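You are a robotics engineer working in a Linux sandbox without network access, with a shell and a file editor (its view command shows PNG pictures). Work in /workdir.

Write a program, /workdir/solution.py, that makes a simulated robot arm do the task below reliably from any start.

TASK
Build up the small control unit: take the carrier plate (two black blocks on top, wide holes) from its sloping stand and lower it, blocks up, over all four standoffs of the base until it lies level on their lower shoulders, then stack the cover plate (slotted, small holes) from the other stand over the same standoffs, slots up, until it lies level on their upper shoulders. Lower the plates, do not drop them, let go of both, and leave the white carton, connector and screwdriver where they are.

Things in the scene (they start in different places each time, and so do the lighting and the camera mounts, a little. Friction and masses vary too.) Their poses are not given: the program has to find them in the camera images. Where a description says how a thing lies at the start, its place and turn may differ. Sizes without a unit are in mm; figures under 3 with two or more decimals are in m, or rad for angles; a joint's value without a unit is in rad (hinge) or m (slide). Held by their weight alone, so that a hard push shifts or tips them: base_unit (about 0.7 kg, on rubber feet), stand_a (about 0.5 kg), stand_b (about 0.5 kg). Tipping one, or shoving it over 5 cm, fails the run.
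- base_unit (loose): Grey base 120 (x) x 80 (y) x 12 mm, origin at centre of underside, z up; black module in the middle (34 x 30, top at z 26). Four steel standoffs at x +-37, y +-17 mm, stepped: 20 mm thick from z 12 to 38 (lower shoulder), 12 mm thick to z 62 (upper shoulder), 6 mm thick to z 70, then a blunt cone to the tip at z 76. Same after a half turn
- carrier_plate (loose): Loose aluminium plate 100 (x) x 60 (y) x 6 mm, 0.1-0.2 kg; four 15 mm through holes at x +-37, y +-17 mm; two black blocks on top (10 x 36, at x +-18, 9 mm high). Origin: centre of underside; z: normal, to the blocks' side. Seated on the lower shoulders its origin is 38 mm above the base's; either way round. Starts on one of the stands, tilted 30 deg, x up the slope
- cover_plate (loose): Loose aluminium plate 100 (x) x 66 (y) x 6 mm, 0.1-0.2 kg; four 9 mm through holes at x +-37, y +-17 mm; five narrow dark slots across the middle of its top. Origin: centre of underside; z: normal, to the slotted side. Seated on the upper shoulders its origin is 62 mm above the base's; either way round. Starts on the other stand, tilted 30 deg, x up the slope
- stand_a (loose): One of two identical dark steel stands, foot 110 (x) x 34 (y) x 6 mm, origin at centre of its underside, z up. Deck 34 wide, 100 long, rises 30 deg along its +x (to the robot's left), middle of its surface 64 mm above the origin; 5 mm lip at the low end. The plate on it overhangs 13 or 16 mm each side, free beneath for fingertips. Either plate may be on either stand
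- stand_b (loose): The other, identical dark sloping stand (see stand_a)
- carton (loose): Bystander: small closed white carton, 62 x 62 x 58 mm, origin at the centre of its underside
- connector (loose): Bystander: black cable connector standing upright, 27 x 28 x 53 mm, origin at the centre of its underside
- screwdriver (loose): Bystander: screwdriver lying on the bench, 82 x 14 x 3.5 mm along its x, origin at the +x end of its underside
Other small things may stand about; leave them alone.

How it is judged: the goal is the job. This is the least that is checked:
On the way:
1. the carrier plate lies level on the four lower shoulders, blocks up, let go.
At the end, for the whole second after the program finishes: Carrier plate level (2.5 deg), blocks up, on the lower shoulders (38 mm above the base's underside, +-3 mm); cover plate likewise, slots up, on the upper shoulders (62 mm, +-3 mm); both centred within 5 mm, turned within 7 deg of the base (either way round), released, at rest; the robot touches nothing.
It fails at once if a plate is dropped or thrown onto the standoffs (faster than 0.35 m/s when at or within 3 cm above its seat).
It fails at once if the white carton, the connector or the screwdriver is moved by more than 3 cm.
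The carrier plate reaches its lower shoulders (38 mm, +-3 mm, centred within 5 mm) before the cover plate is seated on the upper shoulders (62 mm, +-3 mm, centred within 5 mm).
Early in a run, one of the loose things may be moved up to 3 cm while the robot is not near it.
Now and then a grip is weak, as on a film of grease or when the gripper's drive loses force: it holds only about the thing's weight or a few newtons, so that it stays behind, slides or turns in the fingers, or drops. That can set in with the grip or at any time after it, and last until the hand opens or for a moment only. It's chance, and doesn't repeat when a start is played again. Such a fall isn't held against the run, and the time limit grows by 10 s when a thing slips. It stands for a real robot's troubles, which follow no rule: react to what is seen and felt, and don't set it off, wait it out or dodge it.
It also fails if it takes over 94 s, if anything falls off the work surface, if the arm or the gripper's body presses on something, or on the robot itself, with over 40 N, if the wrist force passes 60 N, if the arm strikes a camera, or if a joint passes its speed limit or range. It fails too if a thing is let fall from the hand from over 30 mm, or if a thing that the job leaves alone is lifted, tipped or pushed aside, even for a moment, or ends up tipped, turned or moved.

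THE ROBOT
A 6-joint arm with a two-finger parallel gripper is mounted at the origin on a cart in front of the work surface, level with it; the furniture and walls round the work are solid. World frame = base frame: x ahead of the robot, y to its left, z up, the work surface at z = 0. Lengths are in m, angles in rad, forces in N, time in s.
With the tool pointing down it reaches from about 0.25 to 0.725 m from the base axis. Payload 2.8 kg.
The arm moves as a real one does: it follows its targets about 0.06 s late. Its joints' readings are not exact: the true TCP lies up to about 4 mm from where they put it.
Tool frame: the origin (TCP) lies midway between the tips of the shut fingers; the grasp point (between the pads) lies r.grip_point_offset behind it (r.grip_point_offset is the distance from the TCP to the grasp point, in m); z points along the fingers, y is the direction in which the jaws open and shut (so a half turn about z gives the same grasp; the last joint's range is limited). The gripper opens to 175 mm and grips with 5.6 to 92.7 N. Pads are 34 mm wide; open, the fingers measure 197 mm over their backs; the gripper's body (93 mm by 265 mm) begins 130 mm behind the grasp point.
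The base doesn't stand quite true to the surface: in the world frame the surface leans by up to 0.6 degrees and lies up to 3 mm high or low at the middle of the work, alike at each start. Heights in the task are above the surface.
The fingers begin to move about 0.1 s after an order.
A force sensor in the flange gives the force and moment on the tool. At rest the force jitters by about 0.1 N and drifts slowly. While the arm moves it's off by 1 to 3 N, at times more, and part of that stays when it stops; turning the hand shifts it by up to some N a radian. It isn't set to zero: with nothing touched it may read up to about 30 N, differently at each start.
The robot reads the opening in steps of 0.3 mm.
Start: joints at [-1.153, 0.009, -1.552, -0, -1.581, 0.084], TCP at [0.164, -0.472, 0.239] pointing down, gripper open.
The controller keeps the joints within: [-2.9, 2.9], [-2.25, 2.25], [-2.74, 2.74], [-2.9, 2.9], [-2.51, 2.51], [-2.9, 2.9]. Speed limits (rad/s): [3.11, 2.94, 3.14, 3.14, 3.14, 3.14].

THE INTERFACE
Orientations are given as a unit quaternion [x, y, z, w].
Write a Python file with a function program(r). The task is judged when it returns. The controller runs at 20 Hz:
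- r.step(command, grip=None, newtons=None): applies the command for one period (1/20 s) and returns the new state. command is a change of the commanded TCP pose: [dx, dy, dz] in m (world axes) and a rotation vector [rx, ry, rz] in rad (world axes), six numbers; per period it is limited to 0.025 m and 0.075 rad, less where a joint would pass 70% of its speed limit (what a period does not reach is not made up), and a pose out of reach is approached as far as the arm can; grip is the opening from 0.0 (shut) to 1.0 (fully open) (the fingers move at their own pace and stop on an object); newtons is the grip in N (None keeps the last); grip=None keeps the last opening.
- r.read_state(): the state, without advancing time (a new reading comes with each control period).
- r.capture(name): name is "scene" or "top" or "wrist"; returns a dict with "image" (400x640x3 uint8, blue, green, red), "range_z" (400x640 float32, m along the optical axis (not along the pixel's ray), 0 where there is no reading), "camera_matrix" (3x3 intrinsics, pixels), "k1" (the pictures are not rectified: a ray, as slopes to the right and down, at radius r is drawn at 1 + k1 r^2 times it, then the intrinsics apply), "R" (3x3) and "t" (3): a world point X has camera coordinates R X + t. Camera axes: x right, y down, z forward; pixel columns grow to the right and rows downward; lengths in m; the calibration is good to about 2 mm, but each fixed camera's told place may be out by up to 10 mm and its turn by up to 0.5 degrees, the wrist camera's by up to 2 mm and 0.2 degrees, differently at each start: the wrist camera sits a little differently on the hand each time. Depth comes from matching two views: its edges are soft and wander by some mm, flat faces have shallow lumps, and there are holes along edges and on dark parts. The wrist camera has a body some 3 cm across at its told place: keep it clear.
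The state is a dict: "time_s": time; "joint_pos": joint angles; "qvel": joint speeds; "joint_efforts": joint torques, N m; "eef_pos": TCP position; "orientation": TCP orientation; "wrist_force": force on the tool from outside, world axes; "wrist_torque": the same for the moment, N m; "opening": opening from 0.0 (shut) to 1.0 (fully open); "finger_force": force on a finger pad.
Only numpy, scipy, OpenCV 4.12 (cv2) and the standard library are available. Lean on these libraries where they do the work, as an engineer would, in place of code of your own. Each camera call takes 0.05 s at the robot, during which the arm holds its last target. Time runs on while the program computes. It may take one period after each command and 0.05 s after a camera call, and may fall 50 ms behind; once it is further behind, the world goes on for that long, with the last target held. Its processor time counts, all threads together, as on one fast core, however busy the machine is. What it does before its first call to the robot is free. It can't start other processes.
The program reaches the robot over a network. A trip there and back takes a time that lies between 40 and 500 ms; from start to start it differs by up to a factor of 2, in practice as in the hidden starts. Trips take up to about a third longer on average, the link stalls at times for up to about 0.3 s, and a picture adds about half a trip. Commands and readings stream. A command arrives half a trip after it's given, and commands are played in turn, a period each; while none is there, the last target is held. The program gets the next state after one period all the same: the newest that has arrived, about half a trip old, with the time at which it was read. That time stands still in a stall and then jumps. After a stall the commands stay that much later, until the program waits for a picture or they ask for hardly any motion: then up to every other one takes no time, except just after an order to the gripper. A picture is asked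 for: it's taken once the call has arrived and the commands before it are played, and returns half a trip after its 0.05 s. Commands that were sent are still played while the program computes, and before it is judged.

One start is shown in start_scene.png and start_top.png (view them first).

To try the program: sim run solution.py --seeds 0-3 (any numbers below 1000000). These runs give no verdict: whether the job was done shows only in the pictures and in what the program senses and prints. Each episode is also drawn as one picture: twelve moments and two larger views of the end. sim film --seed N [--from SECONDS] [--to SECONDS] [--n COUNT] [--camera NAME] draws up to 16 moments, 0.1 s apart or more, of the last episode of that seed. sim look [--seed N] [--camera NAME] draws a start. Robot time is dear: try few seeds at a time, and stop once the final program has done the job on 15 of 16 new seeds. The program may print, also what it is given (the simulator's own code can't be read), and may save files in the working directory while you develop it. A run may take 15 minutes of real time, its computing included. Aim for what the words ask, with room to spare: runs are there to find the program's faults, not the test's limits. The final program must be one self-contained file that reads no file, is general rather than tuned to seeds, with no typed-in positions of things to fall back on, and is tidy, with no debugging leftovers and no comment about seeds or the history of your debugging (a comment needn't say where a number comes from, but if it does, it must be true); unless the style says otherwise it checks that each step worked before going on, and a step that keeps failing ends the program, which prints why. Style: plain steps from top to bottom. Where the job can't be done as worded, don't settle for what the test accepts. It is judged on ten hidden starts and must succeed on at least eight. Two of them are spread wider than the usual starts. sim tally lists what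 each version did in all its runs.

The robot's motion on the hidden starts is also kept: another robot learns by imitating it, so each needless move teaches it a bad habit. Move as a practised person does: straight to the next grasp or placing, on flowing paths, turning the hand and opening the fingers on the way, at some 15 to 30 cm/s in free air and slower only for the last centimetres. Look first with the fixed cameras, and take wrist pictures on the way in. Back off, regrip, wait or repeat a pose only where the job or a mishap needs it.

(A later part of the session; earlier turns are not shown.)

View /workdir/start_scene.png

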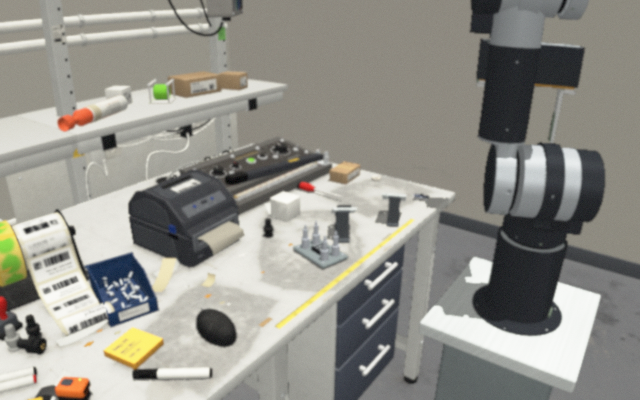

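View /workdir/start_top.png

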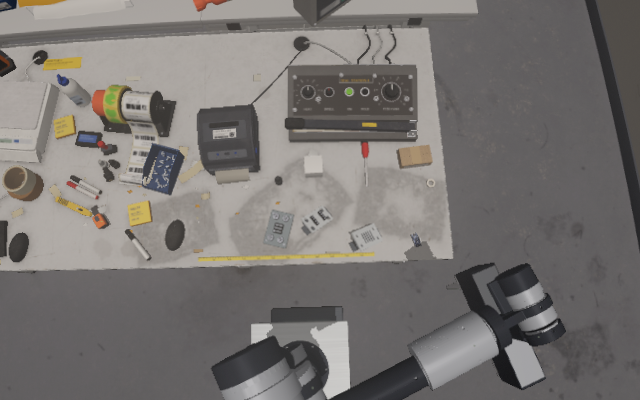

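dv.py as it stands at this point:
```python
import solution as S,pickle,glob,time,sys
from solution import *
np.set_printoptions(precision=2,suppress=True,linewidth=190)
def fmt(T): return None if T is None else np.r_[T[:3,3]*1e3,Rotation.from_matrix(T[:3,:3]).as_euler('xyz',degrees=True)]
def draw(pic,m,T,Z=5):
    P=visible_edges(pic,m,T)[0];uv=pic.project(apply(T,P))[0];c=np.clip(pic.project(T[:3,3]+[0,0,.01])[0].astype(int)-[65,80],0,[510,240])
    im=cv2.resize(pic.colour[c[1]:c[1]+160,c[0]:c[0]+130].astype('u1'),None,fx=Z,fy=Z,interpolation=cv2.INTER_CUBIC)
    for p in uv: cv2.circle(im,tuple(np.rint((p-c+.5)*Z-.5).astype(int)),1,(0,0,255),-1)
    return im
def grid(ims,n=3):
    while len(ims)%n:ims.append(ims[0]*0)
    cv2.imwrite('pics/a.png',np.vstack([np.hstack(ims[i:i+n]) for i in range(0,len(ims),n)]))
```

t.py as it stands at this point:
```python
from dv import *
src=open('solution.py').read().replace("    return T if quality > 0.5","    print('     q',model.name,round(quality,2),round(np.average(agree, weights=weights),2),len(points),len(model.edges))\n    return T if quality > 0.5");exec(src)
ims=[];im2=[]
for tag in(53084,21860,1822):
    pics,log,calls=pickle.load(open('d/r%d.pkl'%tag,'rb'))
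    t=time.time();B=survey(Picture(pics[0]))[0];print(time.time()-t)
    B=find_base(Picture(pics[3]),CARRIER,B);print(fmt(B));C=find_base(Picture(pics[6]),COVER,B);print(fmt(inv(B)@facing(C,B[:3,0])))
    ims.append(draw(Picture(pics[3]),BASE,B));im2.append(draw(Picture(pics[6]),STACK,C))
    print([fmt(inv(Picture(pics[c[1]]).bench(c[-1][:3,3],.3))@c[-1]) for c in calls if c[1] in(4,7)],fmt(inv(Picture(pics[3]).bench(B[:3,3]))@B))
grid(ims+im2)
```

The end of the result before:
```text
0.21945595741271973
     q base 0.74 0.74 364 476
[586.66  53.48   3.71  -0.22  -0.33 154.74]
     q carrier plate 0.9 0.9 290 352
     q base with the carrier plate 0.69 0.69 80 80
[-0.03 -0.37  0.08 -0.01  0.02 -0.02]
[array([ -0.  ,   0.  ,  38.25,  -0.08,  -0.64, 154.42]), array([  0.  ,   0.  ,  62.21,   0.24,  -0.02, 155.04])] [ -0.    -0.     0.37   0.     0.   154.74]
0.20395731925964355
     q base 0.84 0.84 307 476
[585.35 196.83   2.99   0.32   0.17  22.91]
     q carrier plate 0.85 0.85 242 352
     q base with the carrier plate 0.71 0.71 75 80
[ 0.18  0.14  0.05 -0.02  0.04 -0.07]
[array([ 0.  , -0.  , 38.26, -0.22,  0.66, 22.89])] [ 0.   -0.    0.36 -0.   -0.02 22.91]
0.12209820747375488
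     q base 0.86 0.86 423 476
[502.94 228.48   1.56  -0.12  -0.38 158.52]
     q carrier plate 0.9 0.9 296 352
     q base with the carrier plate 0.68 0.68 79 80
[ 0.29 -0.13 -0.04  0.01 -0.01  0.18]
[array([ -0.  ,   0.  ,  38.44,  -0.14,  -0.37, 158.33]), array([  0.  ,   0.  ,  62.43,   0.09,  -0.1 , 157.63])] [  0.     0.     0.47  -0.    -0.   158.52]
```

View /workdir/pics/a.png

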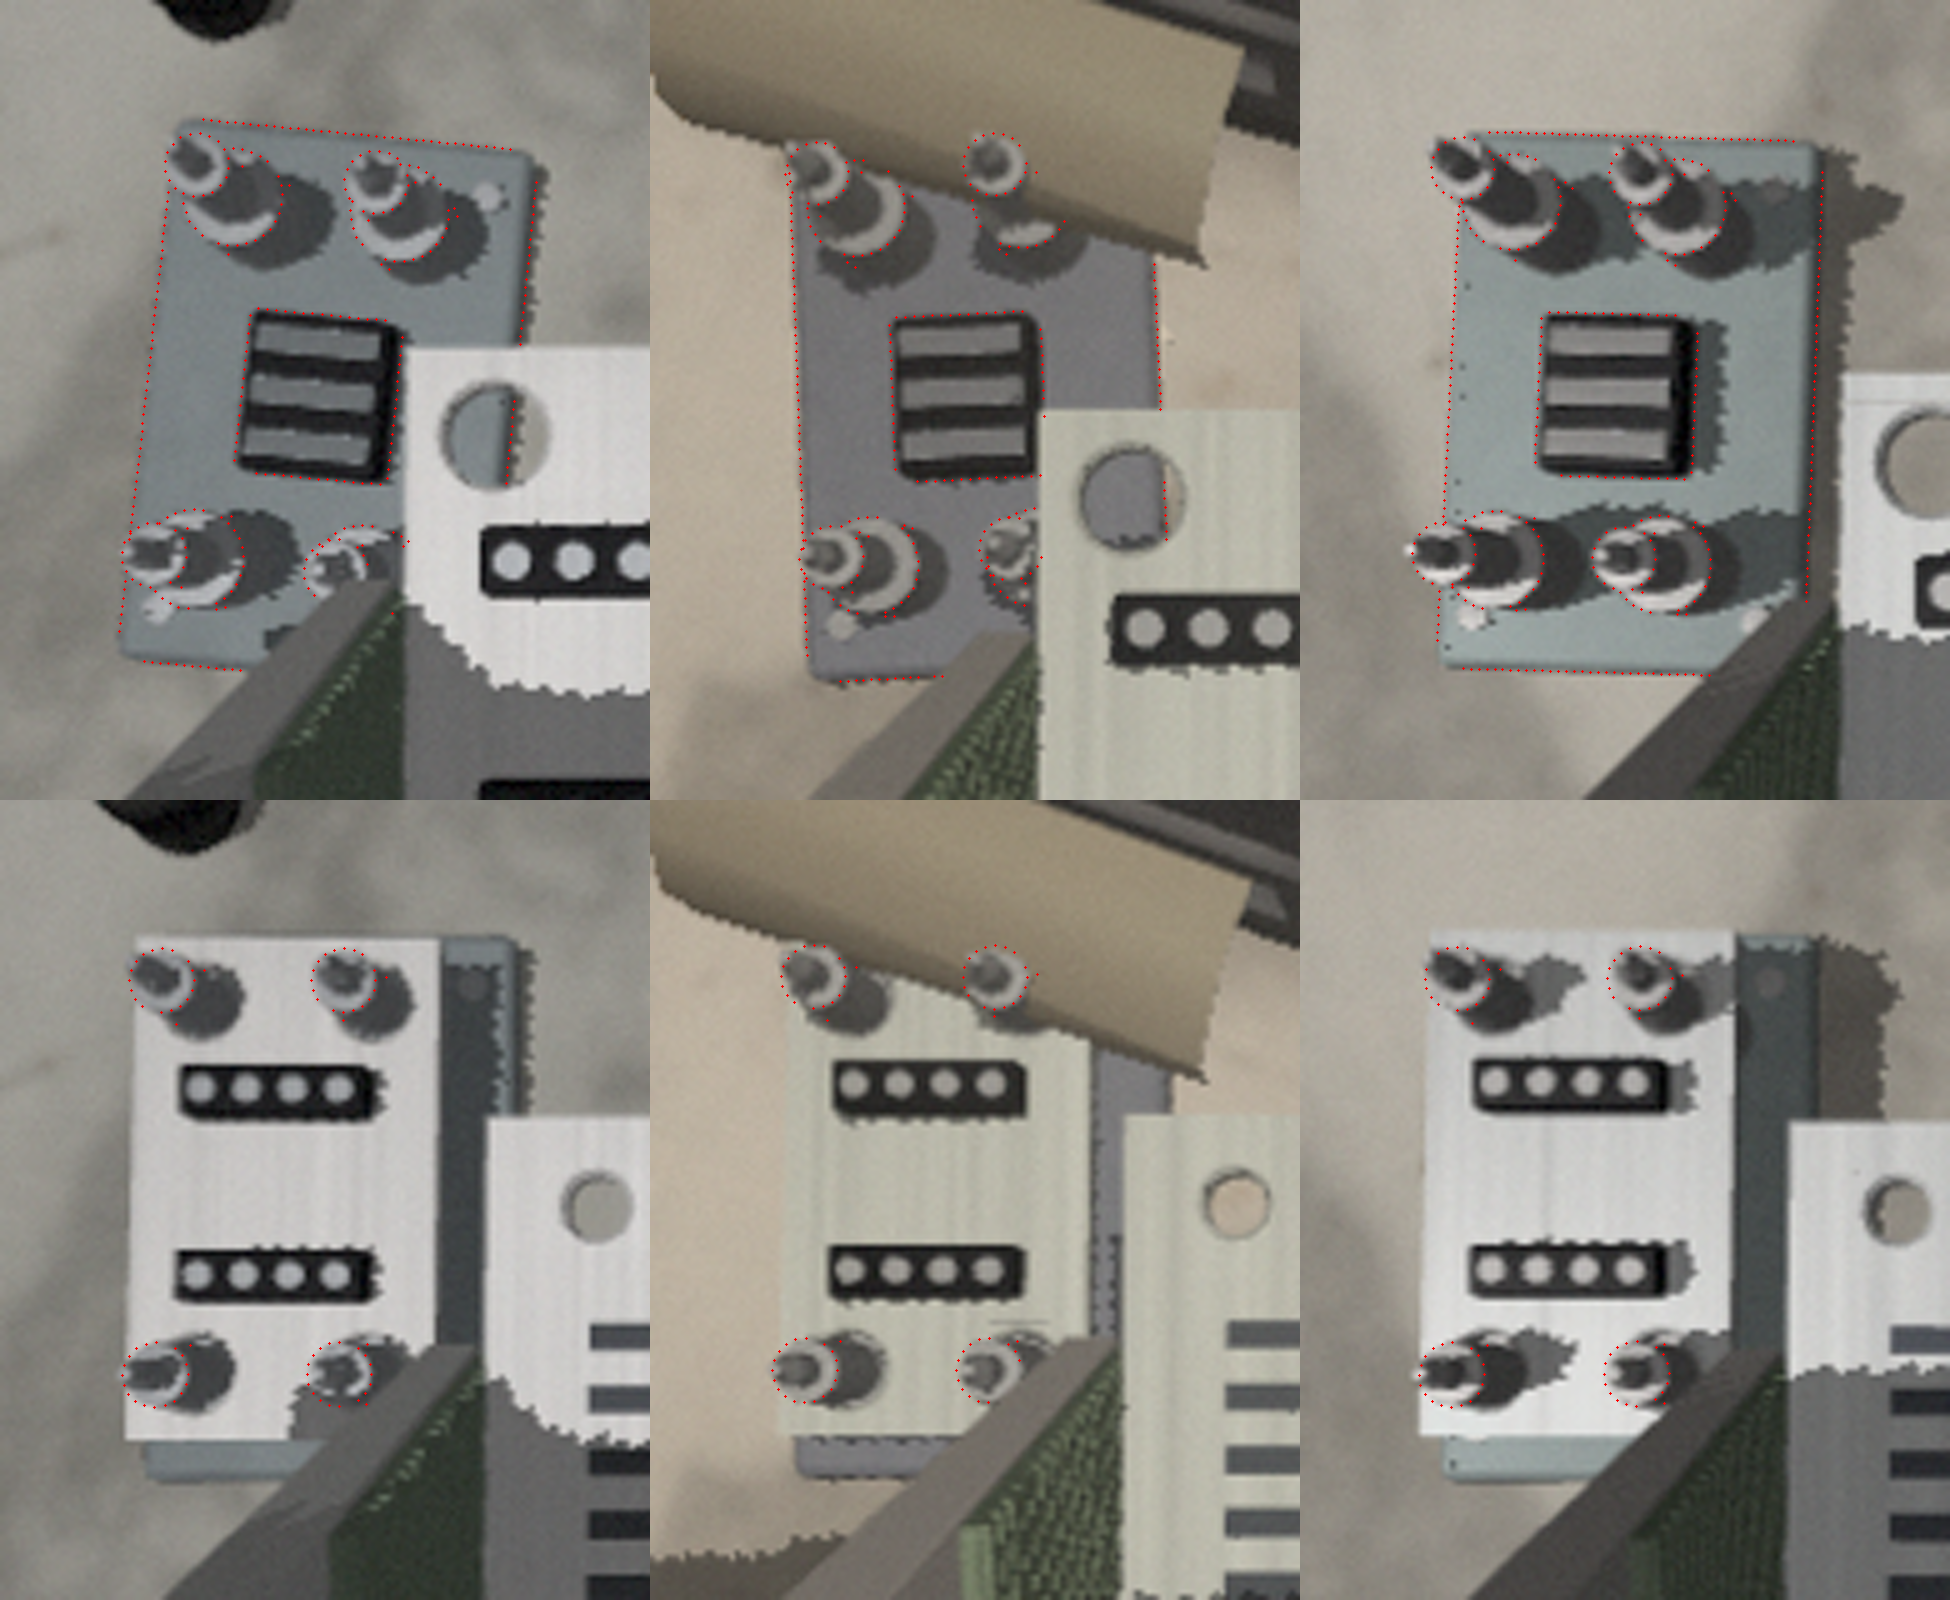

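```bash
cd /workdir; cat > run.sh <<'E'
cat ${2:-solution.py} devtail.py > dev.py; sim run dev.py --seeds $1 | grep -v drawn | sed 's/peaks (forces.*limit)//'
E
bash run.sh 1-6
```

```text
seed 1: ran (24.52 s, 1.06 s of it while the program computed)
  : {'wrist_N': 3.67, 'joint_speed': 0.34}
  printed:
      3.0 pic 2 find_plate carrier plate [582.93, -336.45, 67.97, 0.02, -29.95, 100.04]
      7.3 pic 3 find_plate carrier plate [539.12, 108.1, 124.78, 0.53, -0.1, 20.03]
      7.3 pic 3 find_base carrier plate [585.34, 196.68, 3.11, 0.32, 0.16, 22.95]
      11.7 pic 4 find_plate carrier plate [585.84, 196.28, 40.82, 0.37, 0.54, 22.89]
      14.5 pic 5 find_plate cover plate [519.79, -48.81, 67.56, 0.16, -30.3, 104.1]
      18.9 pic 6 find_plate cover plate [573.67, 84.41, 129.48, 0.37, -0.04, 22.92]
      18.9 pic 6 find_plate carrier plate [586.15, 196.76, 41.04, -0.13, 0.25, 22.8]
      18.9 pic 6 find_base cover plate [585.6, 196.94, 3.06, 0.3, 0.2, 22.81]
      22.2 pic 7 find_plate cover plate [586.4, 196.35, 64.86, 0.33, 0.13, 22.83]
    Both plates are seated.
    tag 21860
seed 2: ran (23.97 s, 1.32 s of it while the program computed)
  : {'wrist_N': 6.97, 'joint_speed': 0.39}
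  printed:
      3.0 pic 2 find_plate carrier plate [554.11, -342.0, 67.32, -0.01, -29.99, 114.13]
      7.8 pic 3 find_plate carrier plate [411.74, 149.57, 136.87, -0.26, -0.51, 160.15]
      7.8 pic 3 find_base carrier plate [503.02, 228.48, 1.58, -0.12, -0.37, 158.42]
      11.6 pic 4 find_plate carrier plate [503.7, 228.23, 39.73, -0.98, -0.17, 158.36]
      14.3 pic 5 find_plate cover plate [547.46, -141.44, 66.68, 0.63, -29.91, 94.29]
      18.4 pic 6 find_plate cover plate [416.45, 157.11, 129.24, -0.88, -0.25, 158.47]
      18.4 pic 6 find_plate carrier plate [504.16, 228.4, 39.7, -0.4, -0.38, 158.44]
      18.4 pic 6 find_base cover plate [502.84, 228.69, 1.53, -0.12, -0.4, 158.51]
      21.6 pic 7 find_plate cover plate [503.54, 228.2, 63.76, -0.24, -0.37, 158.56]
    Both plates are seated.
    tag 1822
seed 3: ran (4.51 s, 0.33 s of it while the program computed)
  : {'wrist_N': 1.99, 'joint_speed': 0.37}
  printed:
      3.0 pic 2 find_plate carrier plate [565.16, -423.7, 68.48, -0.31, -29.81, 109.86]
    Stopped: a plate is out of reach.
    tag 26346
seed 4: ran (32.83 s, 2.12 s of it while the program computed)
  : {'wrist_N': 36.63, 'joint_speed': 0.43}
  printed:
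      2.6 pic 2 find_plate carrier plate [517.82, -402.47, 66.34, -0.04, -30.15, 100.8]
      7.1 pic 3 find_plate carrier plate [393.1, 10.2, 117.32, -0.1, -0.35, 160.2]
      7.1 pic 3 find_base carrier plate [501.64, 72.71, 1.33, -0.13, -0.37, 158.06]
      11.2 pic 4 find_plate carrier plate [502.12, 72.4, 39.42, -0.28, -0.39, 158.26]
      13.5 pic 5 find_plate cover plate [568.92, -195.58, 65.47, 0.18, -30.09, 100.23]
      17.3 pic 6 find_plate cover plate None
    The cover plate is not to be seen in the hand.
      18.9 pic 7 find_plate cover plate [413.69, 6.08, 1.34, -0.11, -0.16, 151.88]
      20.2 pic 8 find_plate cover plate [413.61, 5.64, 1.34, 0.05, -0.39, 151.81]
    The cover plate could not be reached by the fingers.
      23.0 pic 9 find_plate cover plate [413.6, 6.18, 1.27, -0.16, -0.09, 151.73]
      24.4 pic 10 find_plate cover plate [413.64, 5.61, 1.38, 0.06, -0.14, 151.76]
    The cover plate could not be reached by the fingers.
      27.2 pic 11 find_plate cover plate [413.82, 6.18, 1.27, -0.13, -0.16, 151.8]
      28.5 pic 12 find_plate cover plate [413.62, 5.62, 1.37, -0.08, -0.13, 151.81]
    The cover plate could not be reached by the fingers.
      31.4 pic 13 find_plate cover plate [413.71, 6.22, 1.24, 0.22, -0.24, 151.89]
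    Stopped: the cover plate was not seated in 4 attempts.
    tag 12152
seed 5: ran (23.72 s, 0.89 s of it while the program computed)
  : {'wrist_N': 8.75, 'joint_speed': 0.43}
  printed:
      3.0 pic 2 find_plate carrier plate [514.16, -186.23, 65.25, 0.12, -29.1, 79.86]
      7.2 pic 3 find_plate carrier plate [446.96, 39.04, 123.58, -0.24, -1.19, 169.8]
      7.2 pic 3 find_base carrier plate [495.08, 139.18, 1.64, -0.19, -0.28, 168.41]
      11.2 pic 4 find_plate carrier plate [495.85, 138.96, 39.89, -0.99, -0.31, 168.58]
      14.3 pic 5 find_plate cover plate [551.82, -336.82, 65.57, 0.04, -30.21, 122.87]
      18.6 pic 6 find_plate cover plate [421.7, 52.68, 129.67, -0.27, 0.12, 168.41]
      18.6 pic 6 find_plate carrier plate [496.76, 139.42, 39.54, -0.88, 0.42, 168.52]
      18.6 pic 6 find_base cover plate [494.75, 138.99, 1.58, -0.19, -0.32, 168.59]
      21.4 pic 7 find_plate cover plate [504.12, 136.7, 63.69, -0.43, -0.56, 168.71]
    Both plates are seated.
    tag 22286
seed 6: ran (25.91 s, 1.09 s of it while the program computed)
  : {'wrist_N': 6.15, 'joint_speed': 0.4}
  printed:
      3.6 pic 2 find_plate carrier plate [631.3, -143.69, 68.87, 0.19, -30.25, 92.75]
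      7.7 pic 3 find_plate carrier plate [353.86, 125.61, 130.93, 0.28, 0.12, 170.21]
      7.7 pic 3 find_base carrier plate [443.57, 207.05, 5.26, -0.32, -0.4, 173.17]
      12.0 pic 4 find_plate carrier plate [444.28, 206.78, 42.92, -1.1, -0.9, 173.2]
      15.4 pic 5 find_plate cover plate [584.26, -262.34, 69.41, 0.29, -30.24, 111.3]
      20.0 pic 6 find_plate cover plate [378.2, 115.9, 132.3, -0.77, -0.18, 173.35]
      20.0 pic 6 find_plate carrier plate [444.3, 207.01, 43.29, -0.23, -0.25, 173.27]
      20.0 pic 6 find_base cover plate [443.53, 206.98, 5.28, -0.3, -0.38, 173.41]
      23.6 pic 7 find_plate cover plate [444.28, 206.36, 66.91, -0.42, -0.58, 173.45]
    Both plates are seated.
    tag 37607
6 run
```

```bash
cd /workdir; cat > lg.py <<'E'
from dv import *
tag,a,b,n=map(int,sys.argv[1:5])
pics,log,calls=pickle.load(open('d/r%d.pkl'%tag,'rb'))
p=pics[1]['s']['eef_pos']+np.cumsum([l[0][:3] for l in log],0)
for k in range(pics[a]['i'],pics[b]['i'] if b<len(pics) else len(log),n):
    st=log[k][2];print(round(st['time_s'],2),(p[k]*1e3).round(1),(st['eef_pos']*1e3).round(1),st['wrist_force'].round(1),log[k][1] and round(log[k][1]*175),round(st['opening']*175,1),round(st['finger_force'],1))
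E
python3 lg.py 12152 5 7 3; echo; python3 lg.py 12152 8 9 1 | head -42
cat > t.py <<'E'
from dv import *
ims=[]
pics,log,calls=pickle.load(open('d/r22286.pkl','rb'))
for c in calls[-4:]:
    ims.append(draw(Picture(pics[c[1]]),{'c':CARRIER,'o':COVER}['c' if 'carrier' in c[2] else 'o'] if c[0]=='find_plate' else STACK,c[-1]))
pics,log,calls=pickle.load(open('d/r12152.pkl','rb'))
ims+=[np.pad(np.vstack([pics[i]['image'],pics[i+1]['image']]),((0,0),(0,10),(0,0))) for i in(5,7)]
grid(ims)
E
python3 t.py
```

View /workdir/pics/a.png

```text
13.66 [ 568.1 -208.3  112.2] [ 568.3 -207.5  112.7] [-6.6  0.1 -1.8] 86 101.1 0.0
13.82 [ 568.4 -208.9  110.9] [ 568.  -208.1  112.7] [-6.2 -0.3 -2.5] None 100.5 0.0
13.96 [ 570.1 -212.2  103. ] [ 568.1 -208.8  112.9] [-6.4  0.1 -1.5] None 87.3 0.0
14.12 [ 572.  -214.8   88. ] [ 569.9 -212.2  106.7] [-5.8  0.7 -1.8] None 86.1 0.0
14.26 [ 572.1 -212.8   71.8] [ 573.3 -215.9   93.1] [-5.8 -1.4 -1.8] None 86.1 0.0
14.42 [ 571.4 -209.3   58.6] [ 571.8 -214.9   73.6] [-5.4 -1.  -1.9] None 86.1 0.0
14.57 [ 571.  -207.4   51.4] [ 570.6 -211.6   60. ] [-6.7 -0.9 -1.5] None 86.1 0.0
14.7 [ 570.9 -206.9   49.5] [ 570.7 -208.7   52.9] [-7.2 -0.3 -2.9] None 86.1 0.0
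14.87 [ 570.9 -206.9   49.4] [ 571.  -207.5   50.3] [-6.3 -0.6 -1.9] 0.0 86.1 0.0
15.01 [ 570.9 -206.9   49.4] [ 571.2 -207.4   50.3] [-6.5 -0.9 -1.8] 0.0 86.1 0.0
15.15 [ 570.9 -206.9   49.4] [ 571.2 -207.4   50.3] [-6.8 -1.1 -2. ] 0.0 66.0 18.9
15.31 [ 570.9 -206.9   50.1] [ 571.2 -207.4   50.3] [-6.1 -1.5 -1. ] None 66.0 20.0
15.47 [ 570.9 -206.9   58.2] [ 571.2 -207.4   50.3] [-6.2 -1.4 -0.8] None 66.0 20.0
15.62 [ 570.7 -206.5   79.7] [ 569.2 -206.4   52.9] [-7.3 -0.2 -5.9] None 66.0 20.0
15.76 [ 566.2 -200.2  103.1] [ 569.7 -206.    73.1] [-6.  -1.4 -4.6] None 66.0 20.0
15.92 [ 552.1 -180.   114. ] [ 569.7 -202.   102.3] [-2.6 -4.2 -2.4] None 66.0 20.0
15.98 [ 531.2 -150.2  115.9] [ 564.3 -195.6  110.2] [-5.9 -3.9 -2.9] None 66.0 20.0
16.2 [ 509.3 -119.   116.4] [ 543.2 -164.7  120.5] [-4.  -4.3 -1.1] None 66.0 20.0
16.37 [487.4 -87.7 116.8] [ 518.4 -132.3  117.6] [-5.8 -0.8 -5.2] None 66.0 20.0
16.52 [465.5 -56.5 117.3] [ 496.9 -100.7  119.8] [-5.7 -2.2 -2.8] None 66.0 20.0
16.67 [445.4 -27.9 117.8] [474.7 -69.6 120.1] [-4.2 -3.  -3.4] None 66.0 20.0
16.82 [433.5 -10.9 118. ] [453.1 -39.  120.7] [-6.6 -0.7 -1.3] None 66.0 20.0
16.97 [430.6  -6.8 118.1] [436.9 -14.3 121.6] [-6.5  0.2 -2.3] None 66.0 20.0
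18.03 [430.5  -6.7 118.3] [430.6  -7.1 118.7] [-4.5 -0.8 -2.8] None 66.0 20.0
18.18 [430.6  -6.6 124.3] [430.5  -7.2 118.5] [-4.3 -1.4 -2.2] None 66.0 20.0
18.33 [430.9  -6.1 146.2] [429.5  -7.3 123.2] [-5.4 -1.6 -7.2] 120 66.0 20.0
18.48 [431.2  -5.6 170.5] [430.4  -6.8 145.5] [-5.1 -0.8 -2.3] 120 81.5 0.0
18.63 [431.3  -5.4 179.4] [433.6  -8.  169.9] [-3.6 -1.2  0.4] 120 115.0 0.0

20.34 [413.7   5.9  62.8] [414.    5.7  63.9] [-5.1 -1.6 -1.6] 76 101.1 0.0
20.4 [413.7   5.9  62.8] [414.    5.7  63.8] [-4.7 -1.3 -1.7] None 101.1 0.0
20.45 [413.7   5.9  62.4] [413.9   5.6  63.8] [-4.7 -1.2 -1.5] None 101.1 0.0
20.49 [413.7   5.9  61.4] [413.9   5.7  63.7] [-4.9 -1.2 -1.5] None 100.5 0.0
20.54 [413.7   5.9  59.5] [414.    5.7  63.6] [-5.  -1.5 -1.6] None 93.9 0.0
20.59 [413.7   5.8  56.6] [414.2   5.7  63.4] [-4.8 -1.7 -1.3] None 83.8 0.0
20.65 [413.7   5.8  52.8] [414.6   5.7  62.7] [-5.  -1.2 -0.9] None 78.4 0.0
20.7 [413.7   5.7  48.1] [414.7   5.7  61. ] [-5.  -1.7 -1. ] None 76.9 0.0
20.74 [413.7   5.7  42.7] [414.7   5.7  58.8] [-5.5 -1.9 -0.8] None 76.3 0.0
20.8 [413.7   5.6  37.1] [414.6   5.7  54.4] [-5.1 -2.4 -0.1] None 76.1 0.0
20.85 [413.7   5.6  31.5] [414.4   5.7  49.5] [-5.5 -2.6 -1. ] None 76.1 0.0
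20.9 [413.7   5.6  26. ] [414.1   5.7  44. ] [-5.5 -2.  -1.5] None 76.1 0.0
20.95 [413.7   5.6  20.9] [413.8   5.6  38.1] [-5.7 -1.5 -2.1] None 76.1 0.0
20.99 [413.7   5.6  16.3] [413.5   5.6  33.1] [-4.8 -1.2 -2. ] None 76.1 0.0
21.03 [413.7   5.6  12.2] [413.3   5.6  28.3] [-6.4 -1.3 -1.5] None 76.1 0.0
21.09 [413.6   5.6   8.9] [413.1   5.5  22. ] [-5.3 -1.1 -1.8] None 76.1 0.0
21.15 [413.6   5.6   6.4] [413.1   5.5  16.5] [-5.4 -1.4 -1.1] None 76.1 0.0
21.19 [413.6   5.6   4.6] [413.1   5.6  13.1] [-4.7 -1.  -2.5] None 76.1 0.0
21.25 [413.6   5.6   3.5] [413.1   5.7   9.1] [-5.5 -1.3 -1.6] None 76.1 0.0
21.29 [413.6   5.6   2.9] [413.1   5.7   6.9] [-5.2 -1.7 -1.6] None 76.1 0.0
21.35 [413.6   5.6   2.7] [413.2   5.7   4.8] [-4.9 -1.2 -2.4] None 76.1 0.0
21.38 [413.6   5.6   2.6] [413.3   5.7   4.3] [-11.9  -0.6  15.2] None 76.1 5.6
21.44 [413.6   5.6   2.6] [413.2   5.7   4.2] [-12.5   0.4  32.1] None 76.1 16.5
21.5 [413.6   5.6   2.7] [413.3   5.7   4.2] [-12.6   0.2  32.8] None 76.1 17.2
21.54 [413.6   5.6   3.2] [413.2   5.7   4.2] [-12.6   0.1  32.7] None 76.1 17.3
21.6 [413.6   5.6   4.6] [413.3   5.7   4.2] [-12.8   0.1  32.9] None 76.1 17.3
21.65 [413.6   5.6   7.2] [413.3   5.7   4.2] [-12.8   0.1  32.8] None 76.1 17.3
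21.69 [413.6   5.6  11.4] [413.2   5.7   4.2] [-12.8   0.2  32.9] None 76.1 17.3
21.75 [413.6   5.6  17.2] [413.2   5.7   4.3] [-7.2 -1.3  2.4] None 76.1 2.1
21.79 [413.6   5.6  24.6] [413.2   5.7   4.8] [-3.6 -1.2 -2.3] None 76.1 0.0
21.85 [413.6   5.6  33.2] [411.6   5.5   7.7] [-6.6 -1.1 -4.8] None 76.1 0.0
21.9 [413.6   5.6  42.7] [410.7   5.4  13. ] [-6.1 -1.1 -4.1] None 76.1 0.0
21.95 [413.6   5.6  52.6] [411.1   5.5  20.7] [-6.4 -1.1 -1.6] None 76.1 0.0
22.0 [413.6   5.6  62.6] [411.9   5.6  29.8] [-4.5 -0.8 -2.3] None 76.1 0.0
22.05 [413.6   5.6  72.6] [412.4   5.7  39.6] [-4.5  0.8 -2. ] None 76.1 0.0
22.1 [413.6   5.6  82.8] [412.8   5.7  49.8] [-5.8 -1.2 -1.8] None 76.1 0.0
22.14 [413.6   5.6  93.2] [413.1   5.7  58.3] [-4.9 -1.8 -2.7] None 76.1 0.0
22.2 [413.6   5.6 104. ] [413.3   5.8  70.2] [-3.4 -0.8 -3. ] None 76.1 0.0
22.25 [413.6   5.6 115.3] [413.4   5.8  80.5] [-4.1  0.1 -3.6] None 76.1 0.0
22.3 [413.6   5.6 127.1] [413.3   5.8  90.8] [-3.6 -2.7 -3.9] 120 76.1 0.0
22.35 [413.6   5.6 138.8] [413.3   5.8 101.5] [-3.2 -1.5 -4.1] 120 76.1 0.0
22.38 [413.6   5.6 150. ] [413.3   5.7 108.8] [-1.4 -2.1 -3.3] 120 76.1 0.0
```

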